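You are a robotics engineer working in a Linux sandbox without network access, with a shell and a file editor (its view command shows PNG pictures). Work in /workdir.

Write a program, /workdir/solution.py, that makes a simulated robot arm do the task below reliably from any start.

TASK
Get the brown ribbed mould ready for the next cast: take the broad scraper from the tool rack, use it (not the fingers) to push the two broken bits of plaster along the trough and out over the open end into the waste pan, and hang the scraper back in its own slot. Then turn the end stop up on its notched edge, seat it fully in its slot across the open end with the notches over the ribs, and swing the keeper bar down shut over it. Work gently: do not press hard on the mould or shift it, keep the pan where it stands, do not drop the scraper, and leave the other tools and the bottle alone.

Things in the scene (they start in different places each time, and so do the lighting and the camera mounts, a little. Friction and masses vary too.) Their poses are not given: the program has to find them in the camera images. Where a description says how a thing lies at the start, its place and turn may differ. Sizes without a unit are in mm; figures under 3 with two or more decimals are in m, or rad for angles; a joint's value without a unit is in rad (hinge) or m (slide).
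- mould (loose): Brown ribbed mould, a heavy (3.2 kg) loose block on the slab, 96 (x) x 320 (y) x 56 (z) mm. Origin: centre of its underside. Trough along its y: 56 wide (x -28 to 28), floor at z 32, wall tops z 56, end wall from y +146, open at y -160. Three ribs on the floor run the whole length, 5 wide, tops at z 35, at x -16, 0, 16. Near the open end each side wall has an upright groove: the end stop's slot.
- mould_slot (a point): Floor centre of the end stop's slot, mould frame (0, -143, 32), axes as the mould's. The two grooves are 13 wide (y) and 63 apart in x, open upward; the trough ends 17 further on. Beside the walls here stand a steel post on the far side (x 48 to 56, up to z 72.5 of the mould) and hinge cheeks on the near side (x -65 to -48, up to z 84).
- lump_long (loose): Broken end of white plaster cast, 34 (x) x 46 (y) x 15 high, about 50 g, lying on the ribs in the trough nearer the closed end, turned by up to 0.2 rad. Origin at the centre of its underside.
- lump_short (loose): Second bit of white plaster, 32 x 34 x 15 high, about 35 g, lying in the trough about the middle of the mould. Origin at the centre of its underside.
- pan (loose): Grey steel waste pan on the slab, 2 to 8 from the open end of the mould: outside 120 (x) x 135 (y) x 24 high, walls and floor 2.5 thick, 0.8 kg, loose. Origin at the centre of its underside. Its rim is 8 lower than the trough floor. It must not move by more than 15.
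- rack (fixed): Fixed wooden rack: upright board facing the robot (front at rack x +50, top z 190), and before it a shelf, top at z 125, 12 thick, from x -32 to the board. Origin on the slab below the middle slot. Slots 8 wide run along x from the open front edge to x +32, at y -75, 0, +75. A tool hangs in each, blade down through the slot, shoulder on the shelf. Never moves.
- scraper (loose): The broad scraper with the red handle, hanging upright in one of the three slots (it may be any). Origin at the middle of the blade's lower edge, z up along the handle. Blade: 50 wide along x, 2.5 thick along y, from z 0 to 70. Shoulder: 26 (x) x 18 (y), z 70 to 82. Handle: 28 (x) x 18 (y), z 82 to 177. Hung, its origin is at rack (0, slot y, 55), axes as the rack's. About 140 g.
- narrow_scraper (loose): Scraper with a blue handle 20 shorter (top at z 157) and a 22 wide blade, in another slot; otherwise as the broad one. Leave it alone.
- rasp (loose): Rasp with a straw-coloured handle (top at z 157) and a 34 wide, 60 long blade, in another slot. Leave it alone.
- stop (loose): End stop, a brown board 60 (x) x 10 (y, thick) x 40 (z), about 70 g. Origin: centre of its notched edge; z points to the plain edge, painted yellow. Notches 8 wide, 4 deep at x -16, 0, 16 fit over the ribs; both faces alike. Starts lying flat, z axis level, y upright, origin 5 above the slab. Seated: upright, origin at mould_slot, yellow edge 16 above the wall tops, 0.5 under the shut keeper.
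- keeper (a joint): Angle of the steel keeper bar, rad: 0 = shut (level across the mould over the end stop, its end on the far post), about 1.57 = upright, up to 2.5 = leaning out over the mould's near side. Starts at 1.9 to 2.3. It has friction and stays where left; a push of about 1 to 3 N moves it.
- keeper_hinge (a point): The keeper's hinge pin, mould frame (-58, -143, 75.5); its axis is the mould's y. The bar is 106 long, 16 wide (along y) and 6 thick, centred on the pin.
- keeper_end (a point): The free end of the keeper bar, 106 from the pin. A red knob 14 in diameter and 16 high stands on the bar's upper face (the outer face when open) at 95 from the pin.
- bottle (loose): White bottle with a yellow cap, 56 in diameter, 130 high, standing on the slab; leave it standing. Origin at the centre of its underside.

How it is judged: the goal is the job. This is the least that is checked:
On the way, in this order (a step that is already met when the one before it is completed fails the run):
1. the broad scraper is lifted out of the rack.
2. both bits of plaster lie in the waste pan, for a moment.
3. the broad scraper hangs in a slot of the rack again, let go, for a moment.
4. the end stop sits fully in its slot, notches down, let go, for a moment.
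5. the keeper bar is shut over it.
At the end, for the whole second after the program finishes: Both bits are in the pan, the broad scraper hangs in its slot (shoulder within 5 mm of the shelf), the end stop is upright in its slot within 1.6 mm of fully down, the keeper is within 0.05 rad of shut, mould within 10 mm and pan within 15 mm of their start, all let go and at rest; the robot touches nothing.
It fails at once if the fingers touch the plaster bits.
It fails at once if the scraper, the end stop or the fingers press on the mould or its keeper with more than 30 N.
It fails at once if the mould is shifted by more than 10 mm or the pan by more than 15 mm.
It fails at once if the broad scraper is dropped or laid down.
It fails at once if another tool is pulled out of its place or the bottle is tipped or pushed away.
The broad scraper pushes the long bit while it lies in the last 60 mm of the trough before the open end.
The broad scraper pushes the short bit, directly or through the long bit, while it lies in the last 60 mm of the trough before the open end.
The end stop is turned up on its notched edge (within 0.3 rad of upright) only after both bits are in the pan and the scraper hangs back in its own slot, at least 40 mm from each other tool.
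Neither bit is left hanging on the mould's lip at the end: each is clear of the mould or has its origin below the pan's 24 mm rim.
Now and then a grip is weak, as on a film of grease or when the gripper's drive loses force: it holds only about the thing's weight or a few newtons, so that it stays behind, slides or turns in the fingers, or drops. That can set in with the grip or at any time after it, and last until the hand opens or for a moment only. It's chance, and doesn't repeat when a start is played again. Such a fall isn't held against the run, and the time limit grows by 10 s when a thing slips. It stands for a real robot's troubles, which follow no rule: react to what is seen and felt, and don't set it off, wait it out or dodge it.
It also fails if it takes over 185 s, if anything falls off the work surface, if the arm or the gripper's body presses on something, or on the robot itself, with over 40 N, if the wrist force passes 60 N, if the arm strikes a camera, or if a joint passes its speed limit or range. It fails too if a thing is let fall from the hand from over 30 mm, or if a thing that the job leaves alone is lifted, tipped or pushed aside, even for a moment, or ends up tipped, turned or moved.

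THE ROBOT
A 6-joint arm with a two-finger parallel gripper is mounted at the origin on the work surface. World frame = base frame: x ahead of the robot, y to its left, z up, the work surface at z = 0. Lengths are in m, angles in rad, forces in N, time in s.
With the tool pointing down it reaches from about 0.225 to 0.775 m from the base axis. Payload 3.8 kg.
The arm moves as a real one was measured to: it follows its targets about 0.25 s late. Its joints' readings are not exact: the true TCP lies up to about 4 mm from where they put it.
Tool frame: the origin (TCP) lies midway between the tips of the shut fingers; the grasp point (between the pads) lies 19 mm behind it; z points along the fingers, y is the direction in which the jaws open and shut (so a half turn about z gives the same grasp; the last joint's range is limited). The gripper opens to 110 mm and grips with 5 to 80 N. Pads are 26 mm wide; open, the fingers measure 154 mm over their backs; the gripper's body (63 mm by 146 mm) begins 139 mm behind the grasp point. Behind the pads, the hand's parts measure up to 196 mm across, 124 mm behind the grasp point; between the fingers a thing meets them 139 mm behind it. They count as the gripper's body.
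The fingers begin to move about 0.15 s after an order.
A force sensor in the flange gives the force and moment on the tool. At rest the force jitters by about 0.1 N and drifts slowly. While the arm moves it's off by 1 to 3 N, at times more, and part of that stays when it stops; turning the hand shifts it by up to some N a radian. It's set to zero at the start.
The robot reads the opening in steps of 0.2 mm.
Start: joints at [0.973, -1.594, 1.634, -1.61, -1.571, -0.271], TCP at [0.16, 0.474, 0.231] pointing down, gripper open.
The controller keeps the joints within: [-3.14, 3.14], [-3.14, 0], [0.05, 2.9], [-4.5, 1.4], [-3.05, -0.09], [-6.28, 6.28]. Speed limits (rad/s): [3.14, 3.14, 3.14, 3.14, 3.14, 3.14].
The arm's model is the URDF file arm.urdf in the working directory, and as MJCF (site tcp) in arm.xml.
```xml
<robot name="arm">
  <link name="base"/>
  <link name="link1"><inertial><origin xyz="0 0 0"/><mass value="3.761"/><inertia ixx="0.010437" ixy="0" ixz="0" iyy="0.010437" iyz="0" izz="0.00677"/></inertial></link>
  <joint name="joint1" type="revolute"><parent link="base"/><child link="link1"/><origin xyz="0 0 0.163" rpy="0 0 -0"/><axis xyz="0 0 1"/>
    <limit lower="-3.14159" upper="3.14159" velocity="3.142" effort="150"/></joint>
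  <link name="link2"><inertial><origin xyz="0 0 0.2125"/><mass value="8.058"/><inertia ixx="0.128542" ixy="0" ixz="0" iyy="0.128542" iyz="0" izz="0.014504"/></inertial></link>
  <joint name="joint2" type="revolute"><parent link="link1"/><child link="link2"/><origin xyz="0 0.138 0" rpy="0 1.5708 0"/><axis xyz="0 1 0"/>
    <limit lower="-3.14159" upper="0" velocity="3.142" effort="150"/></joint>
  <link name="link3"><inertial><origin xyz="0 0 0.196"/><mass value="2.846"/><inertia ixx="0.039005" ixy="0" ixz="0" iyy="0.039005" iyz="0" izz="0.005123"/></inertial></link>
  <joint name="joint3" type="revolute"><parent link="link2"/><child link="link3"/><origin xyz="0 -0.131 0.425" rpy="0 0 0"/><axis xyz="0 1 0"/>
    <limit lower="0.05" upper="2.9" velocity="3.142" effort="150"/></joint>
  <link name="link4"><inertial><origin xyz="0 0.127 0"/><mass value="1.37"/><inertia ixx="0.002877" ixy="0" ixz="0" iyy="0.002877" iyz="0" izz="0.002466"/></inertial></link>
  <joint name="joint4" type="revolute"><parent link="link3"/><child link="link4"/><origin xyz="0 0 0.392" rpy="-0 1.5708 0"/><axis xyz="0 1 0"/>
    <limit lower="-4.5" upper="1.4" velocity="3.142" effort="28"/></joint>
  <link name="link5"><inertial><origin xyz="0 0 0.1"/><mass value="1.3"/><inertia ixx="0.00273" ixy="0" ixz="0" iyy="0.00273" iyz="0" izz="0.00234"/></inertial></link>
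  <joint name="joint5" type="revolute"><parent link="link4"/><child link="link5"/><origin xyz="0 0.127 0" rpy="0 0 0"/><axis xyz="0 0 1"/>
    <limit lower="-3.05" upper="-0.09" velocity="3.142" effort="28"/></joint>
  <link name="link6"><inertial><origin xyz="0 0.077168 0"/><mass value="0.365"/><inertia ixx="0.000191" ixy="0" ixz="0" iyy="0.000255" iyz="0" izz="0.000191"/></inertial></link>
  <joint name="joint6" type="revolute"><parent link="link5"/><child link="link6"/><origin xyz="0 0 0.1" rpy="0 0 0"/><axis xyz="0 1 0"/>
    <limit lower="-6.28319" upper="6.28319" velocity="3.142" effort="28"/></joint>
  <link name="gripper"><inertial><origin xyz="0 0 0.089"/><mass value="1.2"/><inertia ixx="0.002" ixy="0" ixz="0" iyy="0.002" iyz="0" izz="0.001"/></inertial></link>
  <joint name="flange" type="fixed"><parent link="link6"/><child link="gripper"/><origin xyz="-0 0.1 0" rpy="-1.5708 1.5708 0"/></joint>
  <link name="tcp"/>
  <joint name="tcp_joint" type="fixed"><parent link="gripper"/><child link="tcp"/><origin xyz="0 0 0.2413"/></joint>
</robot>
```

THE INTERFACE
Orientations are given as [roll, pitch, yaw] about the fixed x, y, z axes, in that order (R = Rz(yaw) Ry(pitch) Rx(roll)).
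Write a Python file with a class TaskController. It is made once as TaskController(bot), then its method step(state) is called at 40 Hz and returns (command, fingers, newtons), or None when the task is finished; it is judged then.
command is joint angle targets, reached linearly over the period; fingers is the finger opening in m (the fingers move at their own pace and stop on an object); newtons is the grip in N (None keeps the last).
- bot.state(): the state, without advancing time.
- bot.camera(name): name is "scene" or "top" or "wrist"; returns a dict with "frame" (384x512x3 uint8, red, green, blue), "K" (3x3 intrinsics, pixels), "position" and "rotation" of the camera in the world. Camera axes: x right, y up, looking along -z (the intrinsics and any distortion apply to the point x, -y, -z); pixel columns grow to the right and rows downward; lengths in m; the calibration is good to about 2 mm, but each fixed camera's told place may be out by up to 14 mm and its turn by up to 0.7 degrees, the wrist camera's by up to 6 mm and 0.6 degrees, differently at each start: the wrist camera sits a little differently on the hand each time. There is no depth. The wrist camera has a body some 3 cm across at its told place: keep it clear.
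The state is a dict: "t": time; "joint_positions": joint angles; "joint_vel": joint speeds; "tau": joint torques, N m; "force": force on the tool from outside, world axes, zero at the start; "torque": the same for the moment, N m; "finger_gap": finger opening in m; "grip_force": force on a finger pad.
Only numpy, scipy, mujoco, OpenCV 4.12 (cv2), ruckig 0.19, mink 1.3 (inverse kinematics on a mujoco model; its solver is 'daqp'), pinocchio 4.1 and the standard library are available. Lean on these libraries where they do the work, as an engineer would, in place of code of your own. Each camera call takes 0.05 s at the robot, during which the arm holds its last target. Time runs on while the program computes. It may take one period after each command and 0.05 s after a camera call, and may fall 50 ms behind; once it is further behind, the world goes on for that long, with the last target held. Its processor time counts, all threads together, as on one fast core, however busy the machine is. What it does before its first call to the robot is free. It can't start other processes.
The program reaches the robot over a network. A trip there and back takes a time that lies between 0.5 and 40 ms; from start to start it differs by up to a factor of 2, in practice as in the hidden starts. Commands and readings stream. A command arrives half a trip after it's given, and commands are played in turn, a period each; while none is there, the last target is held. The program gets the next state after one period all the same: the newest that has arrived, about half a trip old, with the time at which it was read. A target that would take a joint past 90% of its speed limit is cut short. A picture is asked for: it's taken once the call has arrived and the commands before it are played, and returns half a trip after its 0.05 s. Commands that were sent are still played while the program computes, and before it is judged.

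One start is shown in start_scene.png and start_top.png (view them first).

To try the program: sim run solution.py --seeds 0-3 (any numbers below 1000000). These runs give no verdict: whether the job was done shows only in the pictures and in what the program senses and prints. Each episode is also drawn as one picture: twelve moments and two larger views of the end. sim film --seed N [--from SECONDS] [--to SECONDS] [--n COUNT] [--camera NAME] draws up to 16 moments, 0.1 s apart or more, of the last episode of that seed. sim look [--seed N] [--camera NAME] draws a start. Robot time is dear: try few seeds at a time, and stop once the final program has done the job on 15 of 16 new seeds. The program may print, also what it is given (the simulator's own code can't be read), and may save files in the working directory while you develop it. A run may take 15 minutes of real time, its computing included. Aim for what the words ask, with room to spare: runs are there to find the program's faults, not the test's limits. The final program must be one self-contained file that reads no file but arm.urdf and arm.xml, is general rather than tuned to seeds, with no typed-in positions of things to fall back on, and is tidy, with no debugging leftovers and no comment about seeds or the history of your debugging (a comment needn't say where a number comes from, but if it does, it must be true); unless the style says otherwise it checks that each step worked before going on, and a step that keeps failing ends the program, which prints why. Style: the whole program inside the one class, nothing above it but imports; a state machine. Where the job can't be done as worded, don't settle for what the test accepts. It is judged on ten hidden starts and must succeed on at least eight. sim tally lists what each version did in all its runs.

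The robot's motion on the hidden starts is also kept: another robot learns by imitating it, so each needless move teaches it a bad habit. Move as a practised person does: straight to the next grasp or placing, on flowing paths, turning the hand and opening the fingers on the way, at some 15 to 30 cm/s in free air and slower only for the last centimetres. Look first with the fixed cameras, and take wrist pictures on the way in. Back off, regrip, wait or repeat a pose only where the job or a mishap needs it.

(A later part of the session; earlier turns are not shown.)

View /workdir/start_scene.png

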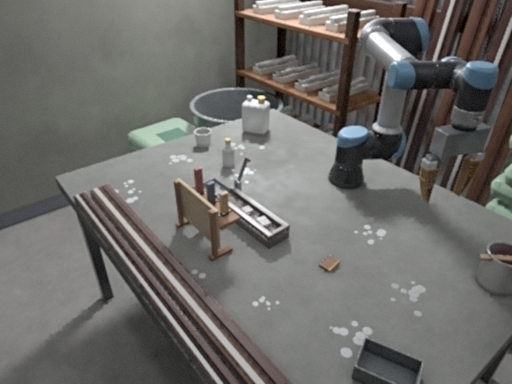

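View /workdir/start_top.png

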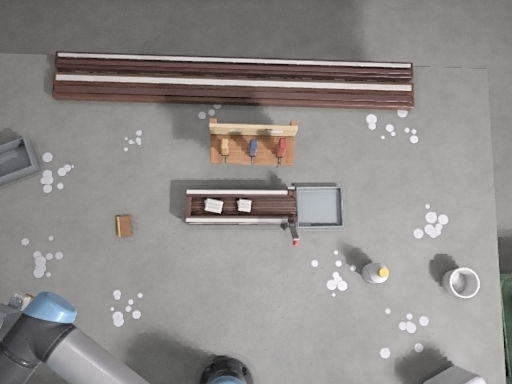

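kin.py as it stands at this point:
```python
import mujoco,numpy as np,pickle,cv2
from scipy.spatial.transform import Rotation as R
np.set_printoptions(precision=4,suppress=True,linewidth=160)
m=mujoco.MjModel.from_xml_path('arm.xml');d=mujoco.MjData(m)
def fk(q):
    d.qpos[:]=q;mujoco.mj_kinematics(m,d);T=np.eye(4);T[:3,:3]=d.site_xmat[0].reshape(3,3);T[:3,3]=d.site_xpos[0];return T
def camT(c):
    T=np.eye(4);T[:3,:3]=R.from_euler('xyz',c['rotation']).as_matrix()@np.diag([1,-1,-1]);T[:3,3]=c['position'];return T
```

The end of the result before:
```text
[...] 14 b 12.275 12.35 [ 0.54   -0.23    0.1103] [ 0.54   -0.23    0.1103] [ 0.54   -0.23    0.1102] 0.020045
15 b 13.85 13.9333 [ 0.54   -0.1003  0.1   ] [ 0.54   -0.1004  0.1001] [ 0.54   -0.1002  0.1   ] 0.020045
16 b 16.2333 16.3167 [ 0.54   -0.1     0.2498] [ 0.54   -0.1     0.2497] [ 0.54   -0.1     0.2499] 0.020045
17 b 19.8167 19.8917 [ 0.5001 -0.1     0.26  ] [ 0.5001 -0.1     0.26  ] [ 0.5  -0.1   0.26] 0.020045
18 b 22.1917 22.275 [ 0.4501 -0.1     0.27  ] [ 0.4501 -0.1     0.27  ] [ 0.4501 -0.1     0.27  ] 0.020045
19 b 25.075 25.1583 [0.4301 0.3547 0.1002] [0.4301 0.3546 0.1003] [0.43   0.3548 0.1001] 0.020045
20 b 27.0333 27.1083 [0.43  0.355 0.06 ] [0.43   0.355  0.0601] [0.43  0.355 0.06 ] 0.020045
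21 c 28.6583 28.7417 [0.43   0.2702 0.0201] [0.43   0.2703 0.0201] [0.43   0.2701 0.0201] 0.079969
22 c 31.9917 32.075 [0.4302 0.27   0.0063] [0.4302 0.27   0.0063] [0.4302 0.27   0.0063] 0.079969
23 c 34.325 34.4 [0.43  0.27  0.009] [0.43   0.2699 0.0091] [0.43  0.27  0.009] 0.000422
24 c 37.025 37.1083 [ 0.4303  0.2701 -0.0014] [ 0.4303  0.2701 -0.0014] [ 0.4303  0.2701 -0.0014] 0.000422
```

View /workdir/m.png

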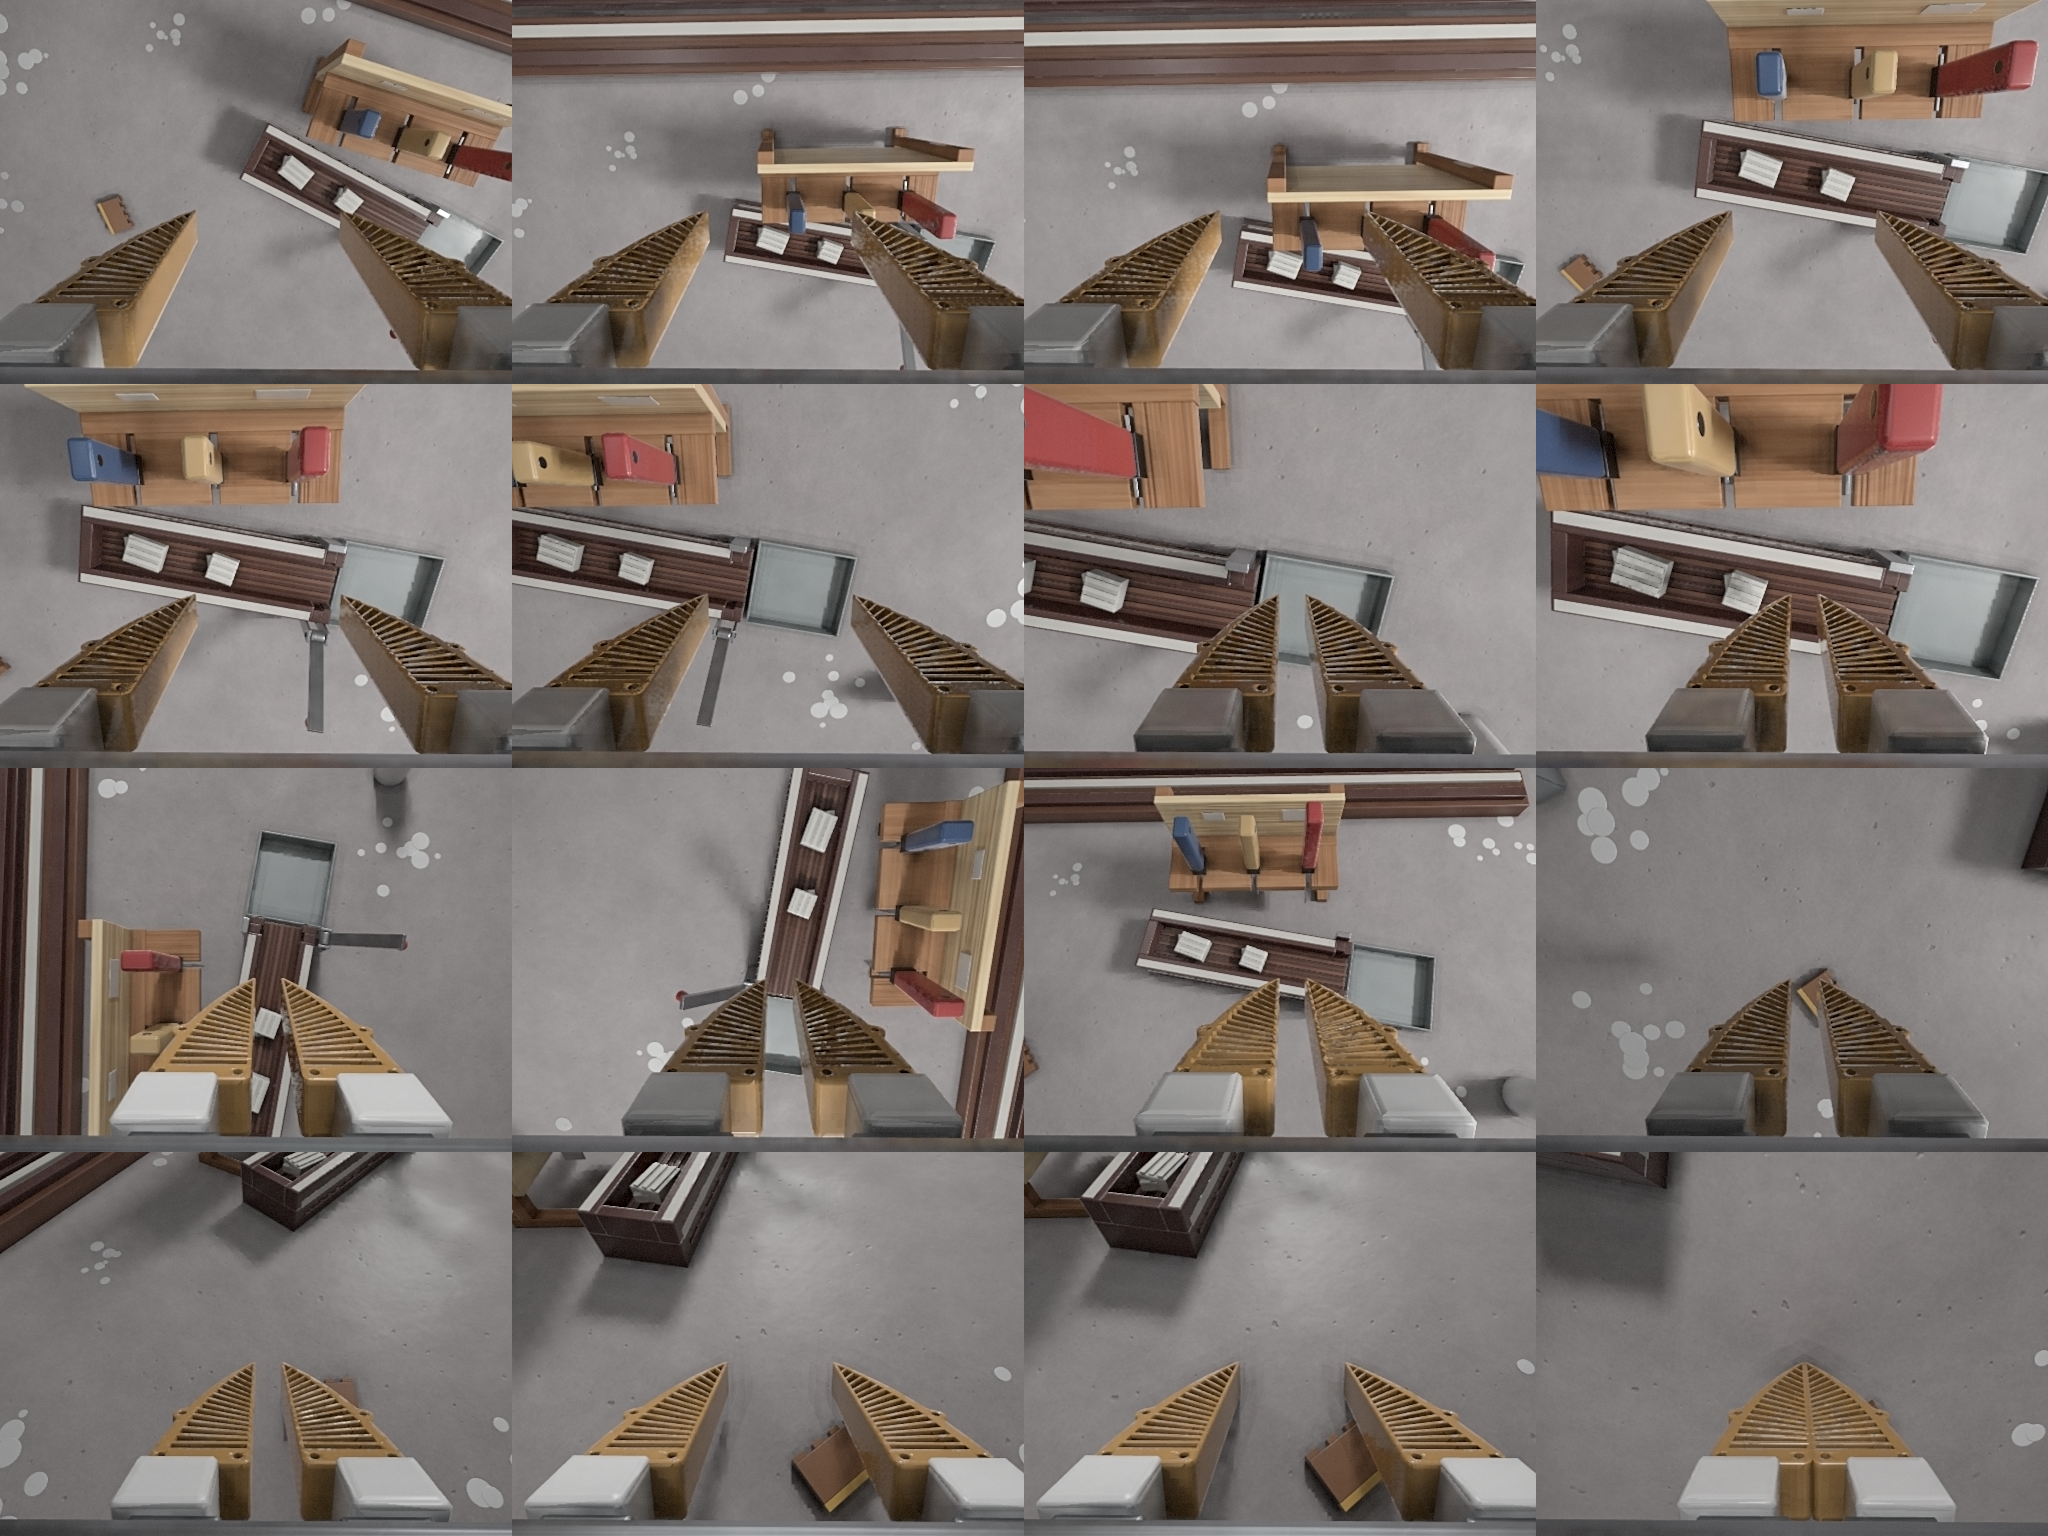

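```bash
cd /workdir; sim tally; python -c "
from kin import *
log,pics=pickle.load(open('data/p1.pkl','rb'))
for st,q in log:
  t=st['t']
  if 31.3<t<32.0 or 36.4<t<37.0: print(t,fk(q)[:3,3]*1e3,fk(st['joint_positions'])[:3,3]*1e3,st['force'])
print()
for st,q in log[:110:4]:
  print(st['t'],fk(q)[:3,3]*1e3,fk(st['joint_positions'])[:3,3]*1e3,st['force'],st['torque'])
for t,c,a,b in pics: print(t,a['force'])
print([(st['t'],round(st['finger_gap'],4)) for st,q in log if 10.8<st['t']<12.2][::2])
z=lambda i,x,y,w=200,h=150:cv2.resize(pics[i][1]['frame'][y:y+h,x:x+w,::-1],None,fx=4,fy=4,interpolation=cv2.INTER_CUBIC)
cv2.imwrite('m.png',np.vstack([np.hstack([z(13,140,130),z(15,0,110)]),np.hstack([z(16,200,90),z(15,280,30)])]))
"
```

View /workdir/m.png

```text
version 1, probe0.py: 2 runs, on seeds 1-2; peak wrist force 0 N, highest fall 0 mm, largest shift of a thing to be left alone 0 mm
version 2, probe0.py: 24 runs, on seeds 0-23; peak wrist force 0 N, highest fall 0 mm, largest shift of a thing to be left alone 0 mm
version 3, probe1.py: 1 runs, on seeds 2; peak wrist force 16 N, highest fall 0 mm, largest shift of a thing to be left alone 0 mm
The program as it stands hasn't run.
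31.3167 [430.     270.       7.1581] [430.0105 269.9992   8.6144] [-4.229   1.5225 -0.1335]
31.3417 [430.     270.       7.0331] [430.007  269.9921   8.4805] [-4.2284  1.6112 -0.0892]
31.3667 [430.     270.       6.9081] [429.9997 270.0018   8.356 ] [-4.1948  1.9284 -0.003 ]
31.3917 [430.     270.       6.7831] [430.0146 270.0015   8.2399] [-4.1448  1.8529 -0.0516]
31.4167 [430.     270.       6.6581] [430.0049 269.9938   8.1199] [-4.435   1.9153  0.2607]
31.4417 [430.     270.       6.5331] [430.0148 269.993    8.0025] [-4.0523  1.9311  0.3442]
31.4667 [430.     270.       6.4081] [430.0176 269.9909   7.8908] [-4.1224  1.9608  0.4264]
31.4917 [430.     270.       6.2831] [430.029  269.9912   7.7795] [-4.3494  1.845   0.6733]
31.5167 [430.     270.       6.1581] [430.0223 269.9892   7.6585] [-4.0991  1.7941  0.7465]
31.5417 [430.     270.       6.0331] [430.0372 269.989    7.5553] [-4.4701  1.8657  0.988 ]
31.5667 [430.     270.       5.9081] [430.046  269.9838   7.4428] [-4.5521  1.9778  1.3401]
31.5917 [430.     270.       5.7831] [430.0501 269.9731   7.3365] [-4.5531  1.9155  1.4245]
31.6167 [430.     270.       5.7831] [430.0586 269.9832   7.2333] [-4.5945  1.9927  2.1118]
31.6417 [430.     270.       5.7831] [430.0663 269.9806   7.1275] [-4.5042  2.0632  2.4253]
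31.6667 [430.     270.       5.7831] [430.0796 269.9737   7.0277] [-4.4564  1.9073  2.9627]
31.6917 [430.     270.       5.7831] [430.0846 269.9811   6.9273] [-4.8401  2.0733  3.3668]
31.7167 [430.     270.       5.7831] [430.0898 269.9722   6.825 ] [-4.7389  2.1572  3.6932]
31.7417 [430.     270.       5.7831] [430.1038 269.9658   6.736 ] [-4.6405  2.2131  4.3082]
31.7667 [430.     270.       5.7831] [430.1155 269.9621   6.6688] [-4.8519  2.147   4.5181]
31.7917 [430.     270.       5.7831] [430.1187 269.9637   6.5982] [-4.9434  2.1152  4.8902]
31.8167 [430.     270.       5.7831] [430.1253 269.9602   6.5406] [-4.8094  2.2106  5.2652]
31.8417 [430.     270.       5.7831] [430.1297 269.9671   6.4889] [-5.1436  2.2589  5.2797]
31.8667 [430.     270.       5.7831] [430.1388 269.9612   6.4508] [-5.1239  2.5148  5.7501]
31.8917 [430.     270.       5.7831] [430.144  269.9687   6.4228] [-5.0811  2.4389  5.8407]
31.9167 [430.     270.       5.7831] [430.1467 269.9588   6.3863] [-5.1875  2.3631  5.9535]
31.9417 [430.     270.       5.7831] [430.151  269.9622   6.3761] [-5.3132  2.4566  6.2251]
31.9667 [430.     270.       5.7831] [430.1557 269.965    6.3555] [-5.6177  2.5417  6.3002]
31.9917 [430.     270.       5.7961] [430.1598 269.9682   6.3479] [-5.2899  2.3306  6.3175]
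36.425 [430.     270.      -1.0919] [430.0054 270.0039   0.3555] [-4.7434  1.3284 -0.0197]
36.45 [430.     270.      -1.2169] [430.0034 270.0033   0.2301] [-4.8047  1.1393  0.1805]
36.475 [430.     270.      -1.3419] [429.9975 270.0057   0.1009] [-4.6002  1.0828  0.3359]
36.5 [430.     270.      -1.4669] [429.9966 270.0012  -0.0245] [-4.5305  1.2846  0.1332]
36.525 [430.     270.      -1.5919] [429.9984 270.006   -0.1513] [-4.6208  1.2522  0.2472]
36.55 [430.     270.      -1.7169] [429.9938 269.9942  -0.271 ] [-4.4398  1.1571  0.2589]
36.575 [430.     270.      -1.8419] [430.0082 269.9986  -0.3938] [-4.4523  1.201   0.1699]
36.6 [430.     270.      -1.9669] [430.0007 270.0067  -0.517 ] [-4.4444  0.941   0.8582]
36.625 [430.     270.      -2.0919] [430.0215 270.013   -0.6243] [-4.9559  0.857   2.0244]
36.65 [430.     270.      -2.0919] [430.0431 270.0214  -0.7176] [-5.3827  0.6971  3.0919]
36.675 [430.     270.      -2.0919] [430.0856 270.0324  -0.7889] [-5.7057  0.6085  4.4012]
36.7 [430.     270.      -2.0919] [430.101  270.0389  -0.8682] [-6.0063  0.4986  5.8476]
36.725 [430.     270.      -2.0919] [430.1187 270.04    -0.9555] [-6.579   0.3427  6.7685]
36.75 [430.     270.      -2.0919] [430.1553 270.0468  -1.0153] [-6.7432  0.2035  8.0958]
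36.775 [430.     270.      -2.0919] [430.1667 270.0625  -1.0858] [-7.189   0.236   8.9629]
36.8 [430.     270.      -2.0919] [430.1947 270.0605  -1.1387] [-7.5402  0.0412  9.9777]
36.825 [430.     270.      -2.0919] [430.2075 270.0767  -1.1924] [-8.101   0.0043 10.9468]
36.85 [430.     270.      -2.0919] [430.2243 270.0836  -1.2144] [-8.1482 -0.0888 11.7059]
36.875 [430.     270.      -2.0919] [430.2395 270.084   -1.2562] [-8.4026 -0.3988 12.1477]
36.9 [430.     270.      -2.0919] [430.2521 270.0712  -1.2874] [-8.8541 -0.4034 12.788 ]
36.925 [430.     270.      -2.0919] [430.2602 270.0859  -1.2997] [-8.9082 -0.5258 13.3445]
36.95 [430.     270.      -2.0919] [430.2651 270.0831  -1.3283] [-9.1723 -0.5506 13.7441]
36.975 [430.     270.      -2.0919] [430.2576 270.0913  -1.3513] [-9.2688 -0.4391 13.9376]

0.0 [160.513 473.487 231.113] [160.494  473.5343 231.0934] [0. 0. 0.] [-0.0001  0.0008  0.0006]
0.1667 [162.1276 471.8724 232.6296] [160.496  473.5341 231.1039] [-0.0288  0.0763 -0.0128] [0.001  0.0087 0.0035]
0.2667 [169.7633 464.2367 236.2496] [160.6087 473.3887 231.1876] [-0.067  -0.0409 -0.1598] [0.0241 0.0299 0.0016]
0.3667 [185.3617 448.6557 239.9573] [161.9023 472.0511 232.1431] [-0.9701  0.3891 -0.4516] [ 0.0965  0.0939 -0.002 ]
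0.4667 [207.7768 426.7989 243.665 ] [166.8548 467.2043 234.326 ] [-0.4967  0.9694 -0.7705] [0.1528 0.1527 0.005 ]
0.5667 [232.6875 403.0938 247.3728] [177.5939 456.8811 237.2594] [-0.9727  1.4851 -0.2051] [0.1463 0.1743 0.0035]
0.6667 [257.6875 379.3623 251.0805] [194.5239 441.1622 240.7736] [-0.6179  1.5027 -0.2827] [ 0.0968  0.1064 -0.0006]
0.7667 [282.6875 355.6307 254.7883] [215.6614 421.6174 244.3792] [-0.4899 -0.8059 -0.6922] [0.057  0.051  0.0075]
0.8667 [307.6875 331.8992 258.496 ] [238.9863 400.0246 248.0857] [ 0.0231 -0.875   0.0613] [0.0244 0.0272 0.0159]
0.9667 [332.6875 308.1677 262.2038] [263.1831 377.344  251.6876] [-0.9756 -0.336   1.4609] [0.0163 0.003  0.0161]
1.0667 [357.6875 284.4362 265.9115] [287.79   354.199  255.3299] [-0.6662 -1.2016  0.6085] [ 0.0085 -0.0016  0.0107]
1.1667 [382.6875 260.7047 269.6192] [312.5694 330.8027 258.9999] [-1.1523 -1.1323  0.1923] [ 0.016  -0.0049  0.0161]
1.2667 [407.6875 236.9731 273.327 ] [337.4018 307.3151 262.6662] [-2.006  -1.2807 -0.1449] [ 0.0045 -0.0054  0.0175]
1.3667 [432.6875 213.2416 277.0347] [362.254  283.7316 266.4093] [-1.2795 -1.3296 -1.4336] [-0.0035 -0.0053  0.015 ]
1.4667 [457.6875 189.5101 280.7425] [387.1253 260.127  270.1714] [-0.5114 -0.6208 -1.253 ] [ 0.0113 -0.0074  0.0168]
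1.5667 [482.6875 165.7786 284.4502] [412.0076 236.4686 273.9463] [-1.7109 -0.2925 -0.0546] [ 0.0126 -0.0076  0.0313]
1.6667 [507.4369 142.1585 288.158 ] [436.9206 212.7823 277.7634] [-2.109  -0.6355 -0.6368] [ 0.0151 -0.0056  0.0264]
1.7667 [528.8066 121.1929 291.8657] [461.8436 189.0645 281.5977] [-0.8483 -1.7152 -0.735 ] [ 0.0034 -0.0155  0.024 ]
1.8667 [542.8466 107.1534 295.5734] [486.3938 165.5076 285.3972] [-0.9414 -1.8351 -0.1366] [-0.0294 -0.0607  0.0361]
1.9667 [549.0215 100.9785 299.0336] [508.7511 143.4682 289.0857] [-0.7021 -1.1629  0.1719] [-0.0998 -0.141   0.0256]
2.0667 [549.9999 100.0001 299.9999] [526.4259 125.397  292.6069] [-0.136  -2.5096 -0.7022] [-0.1458 -0.1767  0.0208]
2.1667 [550. 100. 300.] [538.0679 113.0868 295.7653] [-1.1072 -1.9912  0.2467] [-0.139  -0.1522  0.0344]
2.2667 [550. 100. 300.] [544.3841 106.2177 297.8571] [-0.8928 -1.8742  0.0517] [-0.0852 -0.0925  0.0253]
2.3667 [550. 100. 300.] [547.4293 102.8469 298.9852] [-1.6566 -1.3223  0.0224] [-0.0391 -0.0606  0.0297]
2.4667 [550. 100. 300.] [548.8549 101.2751 299.5172] [-1.7396 -1.4509 -0.4566] [-0.0086 -0.0282  0.0339]
2.5667 [550. 100. 300.] [549.5037 100.558  299.7828] [-1.6921 -1.383  -0.2093] [-0.0012 -0.0229  0.0291]
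2.75 [550.3516  99.6484 300.    ] [549.8786 100.1257 299.9411] [-1.5648 -1.0974 -0.1534] [ 0.0093 -0.0179  0.0231]
2.85 [554.4633  95.7766 300.    ] [549.9595 100.0489 299.9768] [-1.8259 -1.0708 -0.104 ] [ 0.0138 -0.0109  0.0266]
start [0. 0. 0.]
a [-1.8053 -1.121  -0.3166]
a [-2.7296 -1.421   0.2407]
a [-2.586  -1.2222  0.2135]
mv [-1.2698 -1.4161  0.6395]
mv [-1.8161 -0.018   0.082 ]
mv [-2.2501 -1.3461  0.3522]
a [-2.5466 -1.1709  0.1878]
mv [-2.9597 -0.6705  0.1263]
mv [-2.2388 -1.3483 -0.0303]
a [-2.0132 -1.3278 -0.1219]
mv [-2.5864 -0.9543 -0.3056]
mv [-2.3725 -1.9924  0.058 ]
a [-2.2596 -1.1866 -0.0575]
b [-2.3348 -1.5552  0.1277]
b [-2.1557 -1.8927 -0.1676]
b [-4.0352  1.3196 -0.16  ]
b [ 0.4612  0.4861 -0.0919]
b [-2.6552 -1.312  -0.3038]
b [-2.3015 -1.6622 -0.1177]
b [-4.8068  0.2816 -0.1955]
c [-3.9374  1.6717 -0.3916]
c [-5.2899  2.3306  6.3175]
c [-4.2767  1.3857  0.0657]
c [-9.3279 -0.6024 14.4455]
[(10.9, 0.1099), (10.95, 0.1099), (11.0, 0.1099), (11.05, 0.1099), (11.1, 0.1009), (11.15, 0.084), (11.2, 0.0646), (11.25, 0.0439), (11.3, 0.0285), (11.35, 0.023), (11.4, 0.0211), (11.45, 0.0205), (11.5, 0.02), (11.55, 0.02), (11.6, 0.02), (11.65, 0.02), (11.7, 0.02), (11.75, 0.02), (11.8, 0.02), (11.85, 0.02), (11.9, 0.02), (11.95, 0.02), (12.0, 0.02), (12.05, 0.02), (12.1, 0.02), (12.15, 0.02)]
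```

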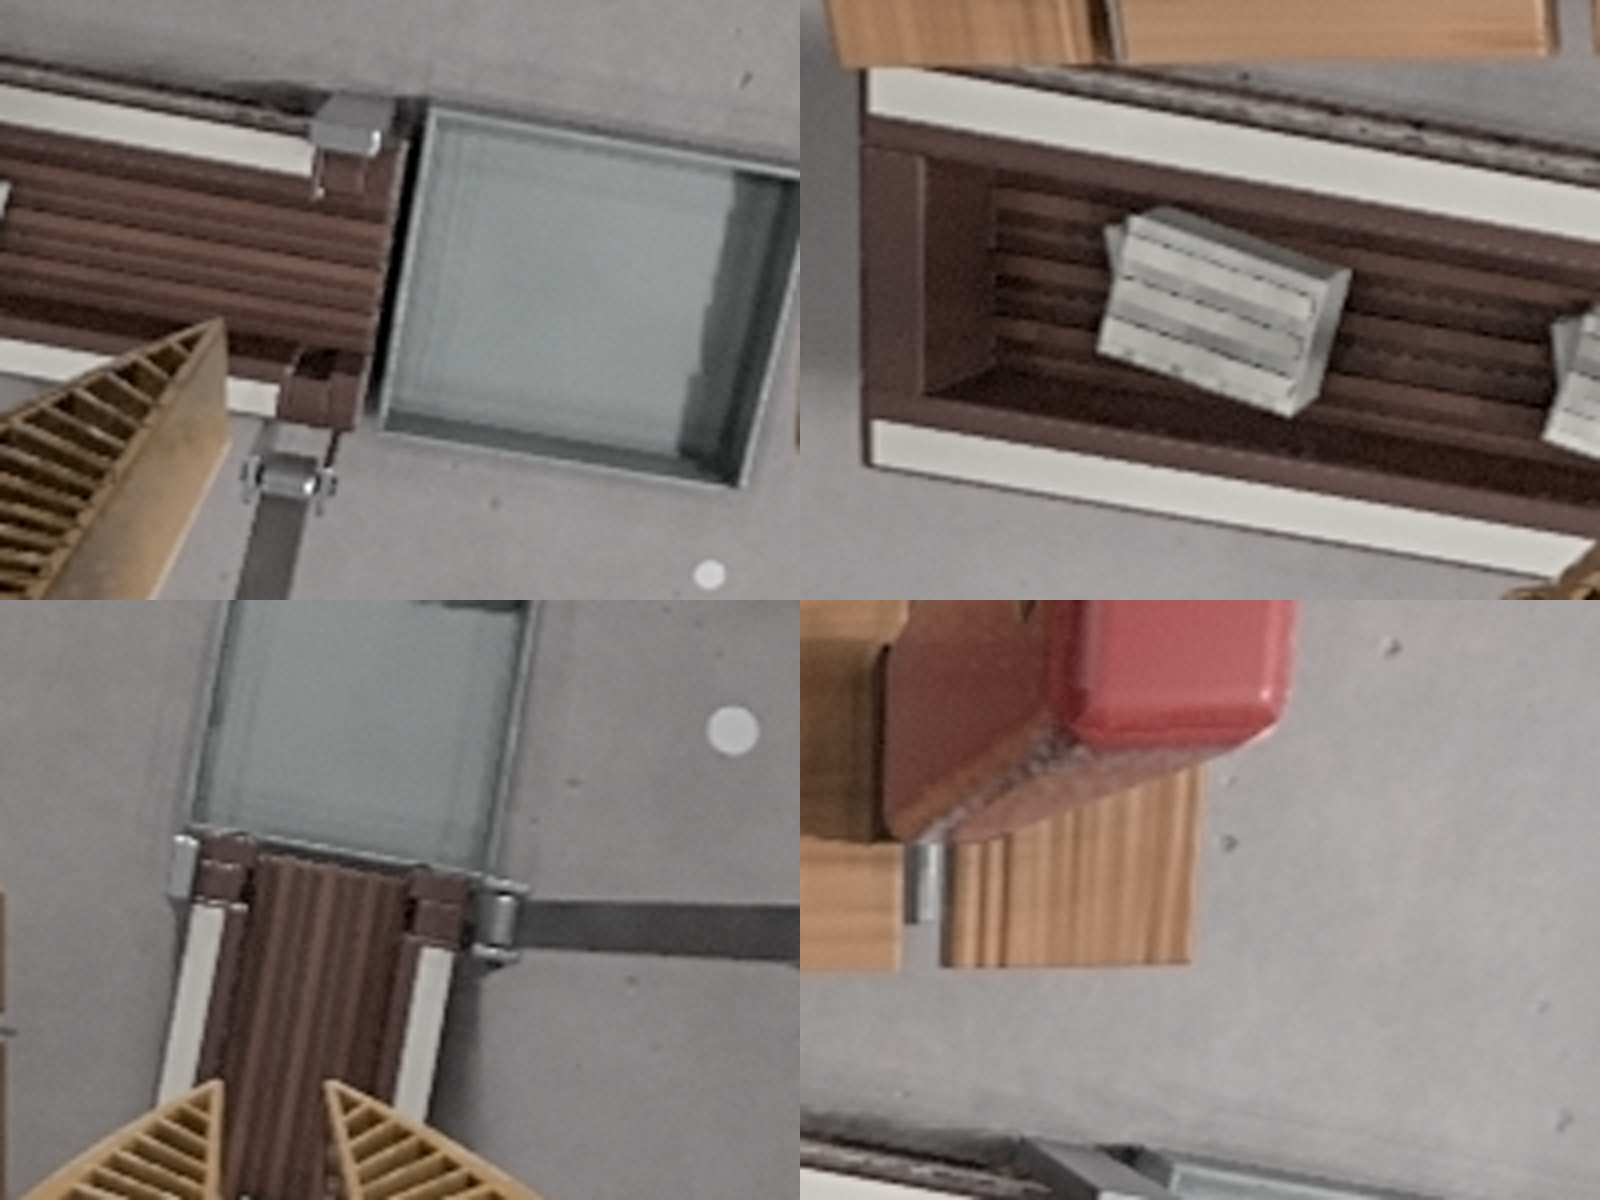

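```bash
cd /workdir; cat > cal.py <<'E'
from kin import *
from scipy.optimize import least_squares
log,pics=pickle.load(open('data/p1.pkl','rb'))
X0=np.linalg.inv(fk(pics[0][2]['joint_positions']))@camT(pics[0][1]);K=pics[0][1]['K']
def se(p):
    T=np.eye(4);T[:3,:3]=R.from_rotvec(p[3:]).as_matrix();T[:3,3]=p[:3];return T
ap=lambda T,P:P@T[:3,:3].T+T[:3,3]
def proj(T,P,k1=0,fs=0):
    c=ap(np.linalg.inv(T),P);n=c[:,:2]/c[:,2:];n=n*(1+fs+k1*(n**2).sum(1,keepdims=True));return n*K[0,0]+K[:2,2]
def bp(T,u,v,z):
    r=T[:3,:3]@np.linalg.solve(K,[u,v,1]);return T[:3,3]+r*(z-T[2,3])/r[2]
def segs(L):
    P=[];D=[];O=[]
    for a,b,o,n in L:
        a=np.array(a,float);b=np.array(b,float)
        for t in np.linspace(0,1,n):P.append(a+(b-a)*t);D.append((b-a)/np.linalg.norm(b-a));O.append(o)
    return np.array(P)/1e3,np.array(D)/1e3,np.array(O,float)/1e3
def mould(g):
    xi,xo,y0,y1=g;L=[]
    for s in(1,-1):
        L+=[((s*xi,-125,56),(s*xi,150,56),(-s,0,0),40),((s*xo,-125,56),(s*xo,150,56),(s,0,0),40),((s*38,y0,56),(s*44,y0,56),(0,-1,0),4),((s*38,y1,56),(s*44,y1,56),(0,1,0),4)]
    return segs(L)
def rack(g):
    w,=g;L=[((-32,a,125),(-32,b,125),(-1,0,0),8) for a,b in((-105,-84),(-66,-9),(9,66),(84,105))]
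    L+=[((-28,s*w,125),(35,s*w,125),(0,s,0),10) for s in(1,-1)]
    return segs(L)
def meas(ch,T,M,r,th,k1=0,fs=0):
    P,D,O=M;u=proj(T,P,k1,fs);d=proj(T,P+D,k1,fs)-u;n=d[:,::-1]*[1,-1];n/=np.linalg.norm(n,axis=1,keepdims=True);n*=np.sign(((proj(T,P+O,k1,fs)-u)*n).sum(1))[:,None]
    s=np.arange(-r-1,r+1.01,.25);g=(u[:,None]+s[None,:,None]*n[:,None]).astype('f4')
    p=cv2.remap(ch,g[...,0],g[...,1],cv2.INTER_CUBIC,borderMode=cv2.BORDER_REPLICATE);e=p[:,:-4]-p[:,4:];s=s[2:-2];i=e[:,1:-1].argmax(1)+1;a=np.arange(len(u))
    o=s[i]+.25*np.clip(.5*(e[a,i-1]-e[a,i+1])/(e[a,i-1]-2*e[a,i]+e[a,i+1]-1e-6),-1,1)
    ok=(e[a,i]>th)&(u[:,0]>4)&(u[:,0]<507)&(u[:,1]>4)&(u[:,1]<300)
    return u+o[:,None]*n,n,ok
if __name__=='__main__':
  T=camT(pics[10][1]);a=bp(T,82,159,.056);b=bp(T,335,198,.056);yaw=np.arctan2(*(a-b)[[1,0]])-np.pi/2;c=a-.16*np.array([-np.sin(yaw),np.cos(yaw),0]);rk=bp(T,216,120,.125)
  ids=[1,2,3,7,10,13,14,15,16,17,18,21]
  x=np.r_[np.zeros(12),c[0],c[1],yaw,35,47,-136,158,0,0,rk[0]+.032,rk[1],0,110]
  def Ts(x,i):
    Tc=fk(pics[i][3]['joint_positions']*.5+.5*pics[i][2]['joint_positions']+x[6:12])@X0@se(x[:6])
    return np.linalg.inv(se([x[12],x[13],0,0,0,x[14]]))@Tc,np.linalg.inv(se([x[21],x[22],0,0,0,x[23]]))@Tc
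  for r in(6,4,3,2,1.5):
    obs=[]
    for i in ids:
        f=pics[i][1]['frame'].astype('f4');A,B=Ts(x,i)
        o2=meas(f[...,0]-f[...,2],B,rack(x[24:]),r,15,*x[19:21])
        obs.append((meas(f[...,1].copy(),A,mould(x[15:19]),r,40,*x[19:21]),(o2[0],o2[1],o2[2]&(i in(2,7,10,13,14,15)))))
    def res(x):
        out=[x[:3]/.004,x[3:6]/.007,x[6:12]/.002];Mm=mould(x[15:19])[0];Mr=rack(x[24:])[0]
        for i,oo in zip(ids,obs):
            for T,P,(u,n,ok) in zip(Ts(x,i),(Mm,Mr),oo): out.append((((proj(T,P,*x[19:21])-u)*n).sum(1))[ok]/.3)
        return np.concatenate(out)
    s=least_squares(res,x,loss='cauchy',x_scale='jac',f_scale=r/1.5);x=s.x;print(r,np.median(abs(s.fun))*.3,len(s.fun))
  print('he',x[:6],'dq',x[6:12],'mould',x[12:19],'k1,fs',x[19:21],'rack',x[21:]);np.save('data/cal.npy',x)
  print('tcp err',[ (fk(pics[i][2]['joint_positions']+x[6:12])-fk(pics[i][2]['joint_positions']))[:3,3] for i in(3,14,24)])
  def ov(i,T,lines,x0,y0,w=200,h=150,z=4):
    im=cv2.resize(pics[i][1]['frame'][y0:y0+h,x0:x0+w,::-1],None,fx=z,fy=z,interpolation=cv2.INTER_CUBIC)
    for l in lines: cv2.polylines(im,[np.int32(((proj(T,np.array(l)/1e3,*x[19:21])-[x0,y0]+.5)*z-.5)*16)],False,(0,255,0),1,cv2.LINE_AA,4)
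    return im
  ml=[[(s*48,160,56),(s*48,-160,56),(s*28,-160,56),(s*28,-149.5,56),(s*31.5,-149.5,56),(s*31.5,-136.5,56),(s*28,-136.5,56),(s*28,146,56),(0,146,56)] for s in(1,-1)]+[[(48,160,56),(-48,160,56)],[(28,-160,32),(-28,-160,32)]]
  fl=lambda g:[[(-13,s*g,-110),(-13,s*g,0),(13,s*g,0),(13,s*g,-110)] for s in(1,-1)]
  X=X0@se(x[:6]);print(X)
  cv2.imwrite('m.png',np.vstack([np.hstack([ov(14,Ts(x,14)[0],ml,160,150,100,75,8),ov(15,Ts(x,15)[0],ml,0,110)]),np.hstack([ov(0,X,fl(55.28),20,200),ov(0,X,fl(55.28),310,200)])]))
E
python cal.py
```

View /workdir/m.png

```text
6 0.14514407310983657 1539
4 0.14981111820903514 1162
3 0.16676055178849225 715
2 0.11681052777876134 1302
1.5 0.1352133924782697 586
he [-0.0001 -0.0034 -0.0014  0.0018 -0.0063  0.0077] dq [ 0.     -0.0001 -0.0006  0.0027  0.0018  0.0004] mould [  0.4804  -0.3508  -0.1872  35.2083  46.5907 191.5589 482.0268] k1,fs [-0.0024 -0.0005] rack [  0.6451  -0.0545   0.     110.    ]
tcp err [array([-0.0007,  0.0007,  0.0001]), array([-0.0002,  0.0009,  0.0001]), array([-0.0007,  0.0004,  0.    ])]
[[ 0.0092  0.9711  0.2384 -0.0831]
 [-1.      0.008   0.0058  0.0059]
 [ 0.0037 -0.2384  0.9712 -0.2214]
 [ 0.      0.      0.      1.    ]]
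```

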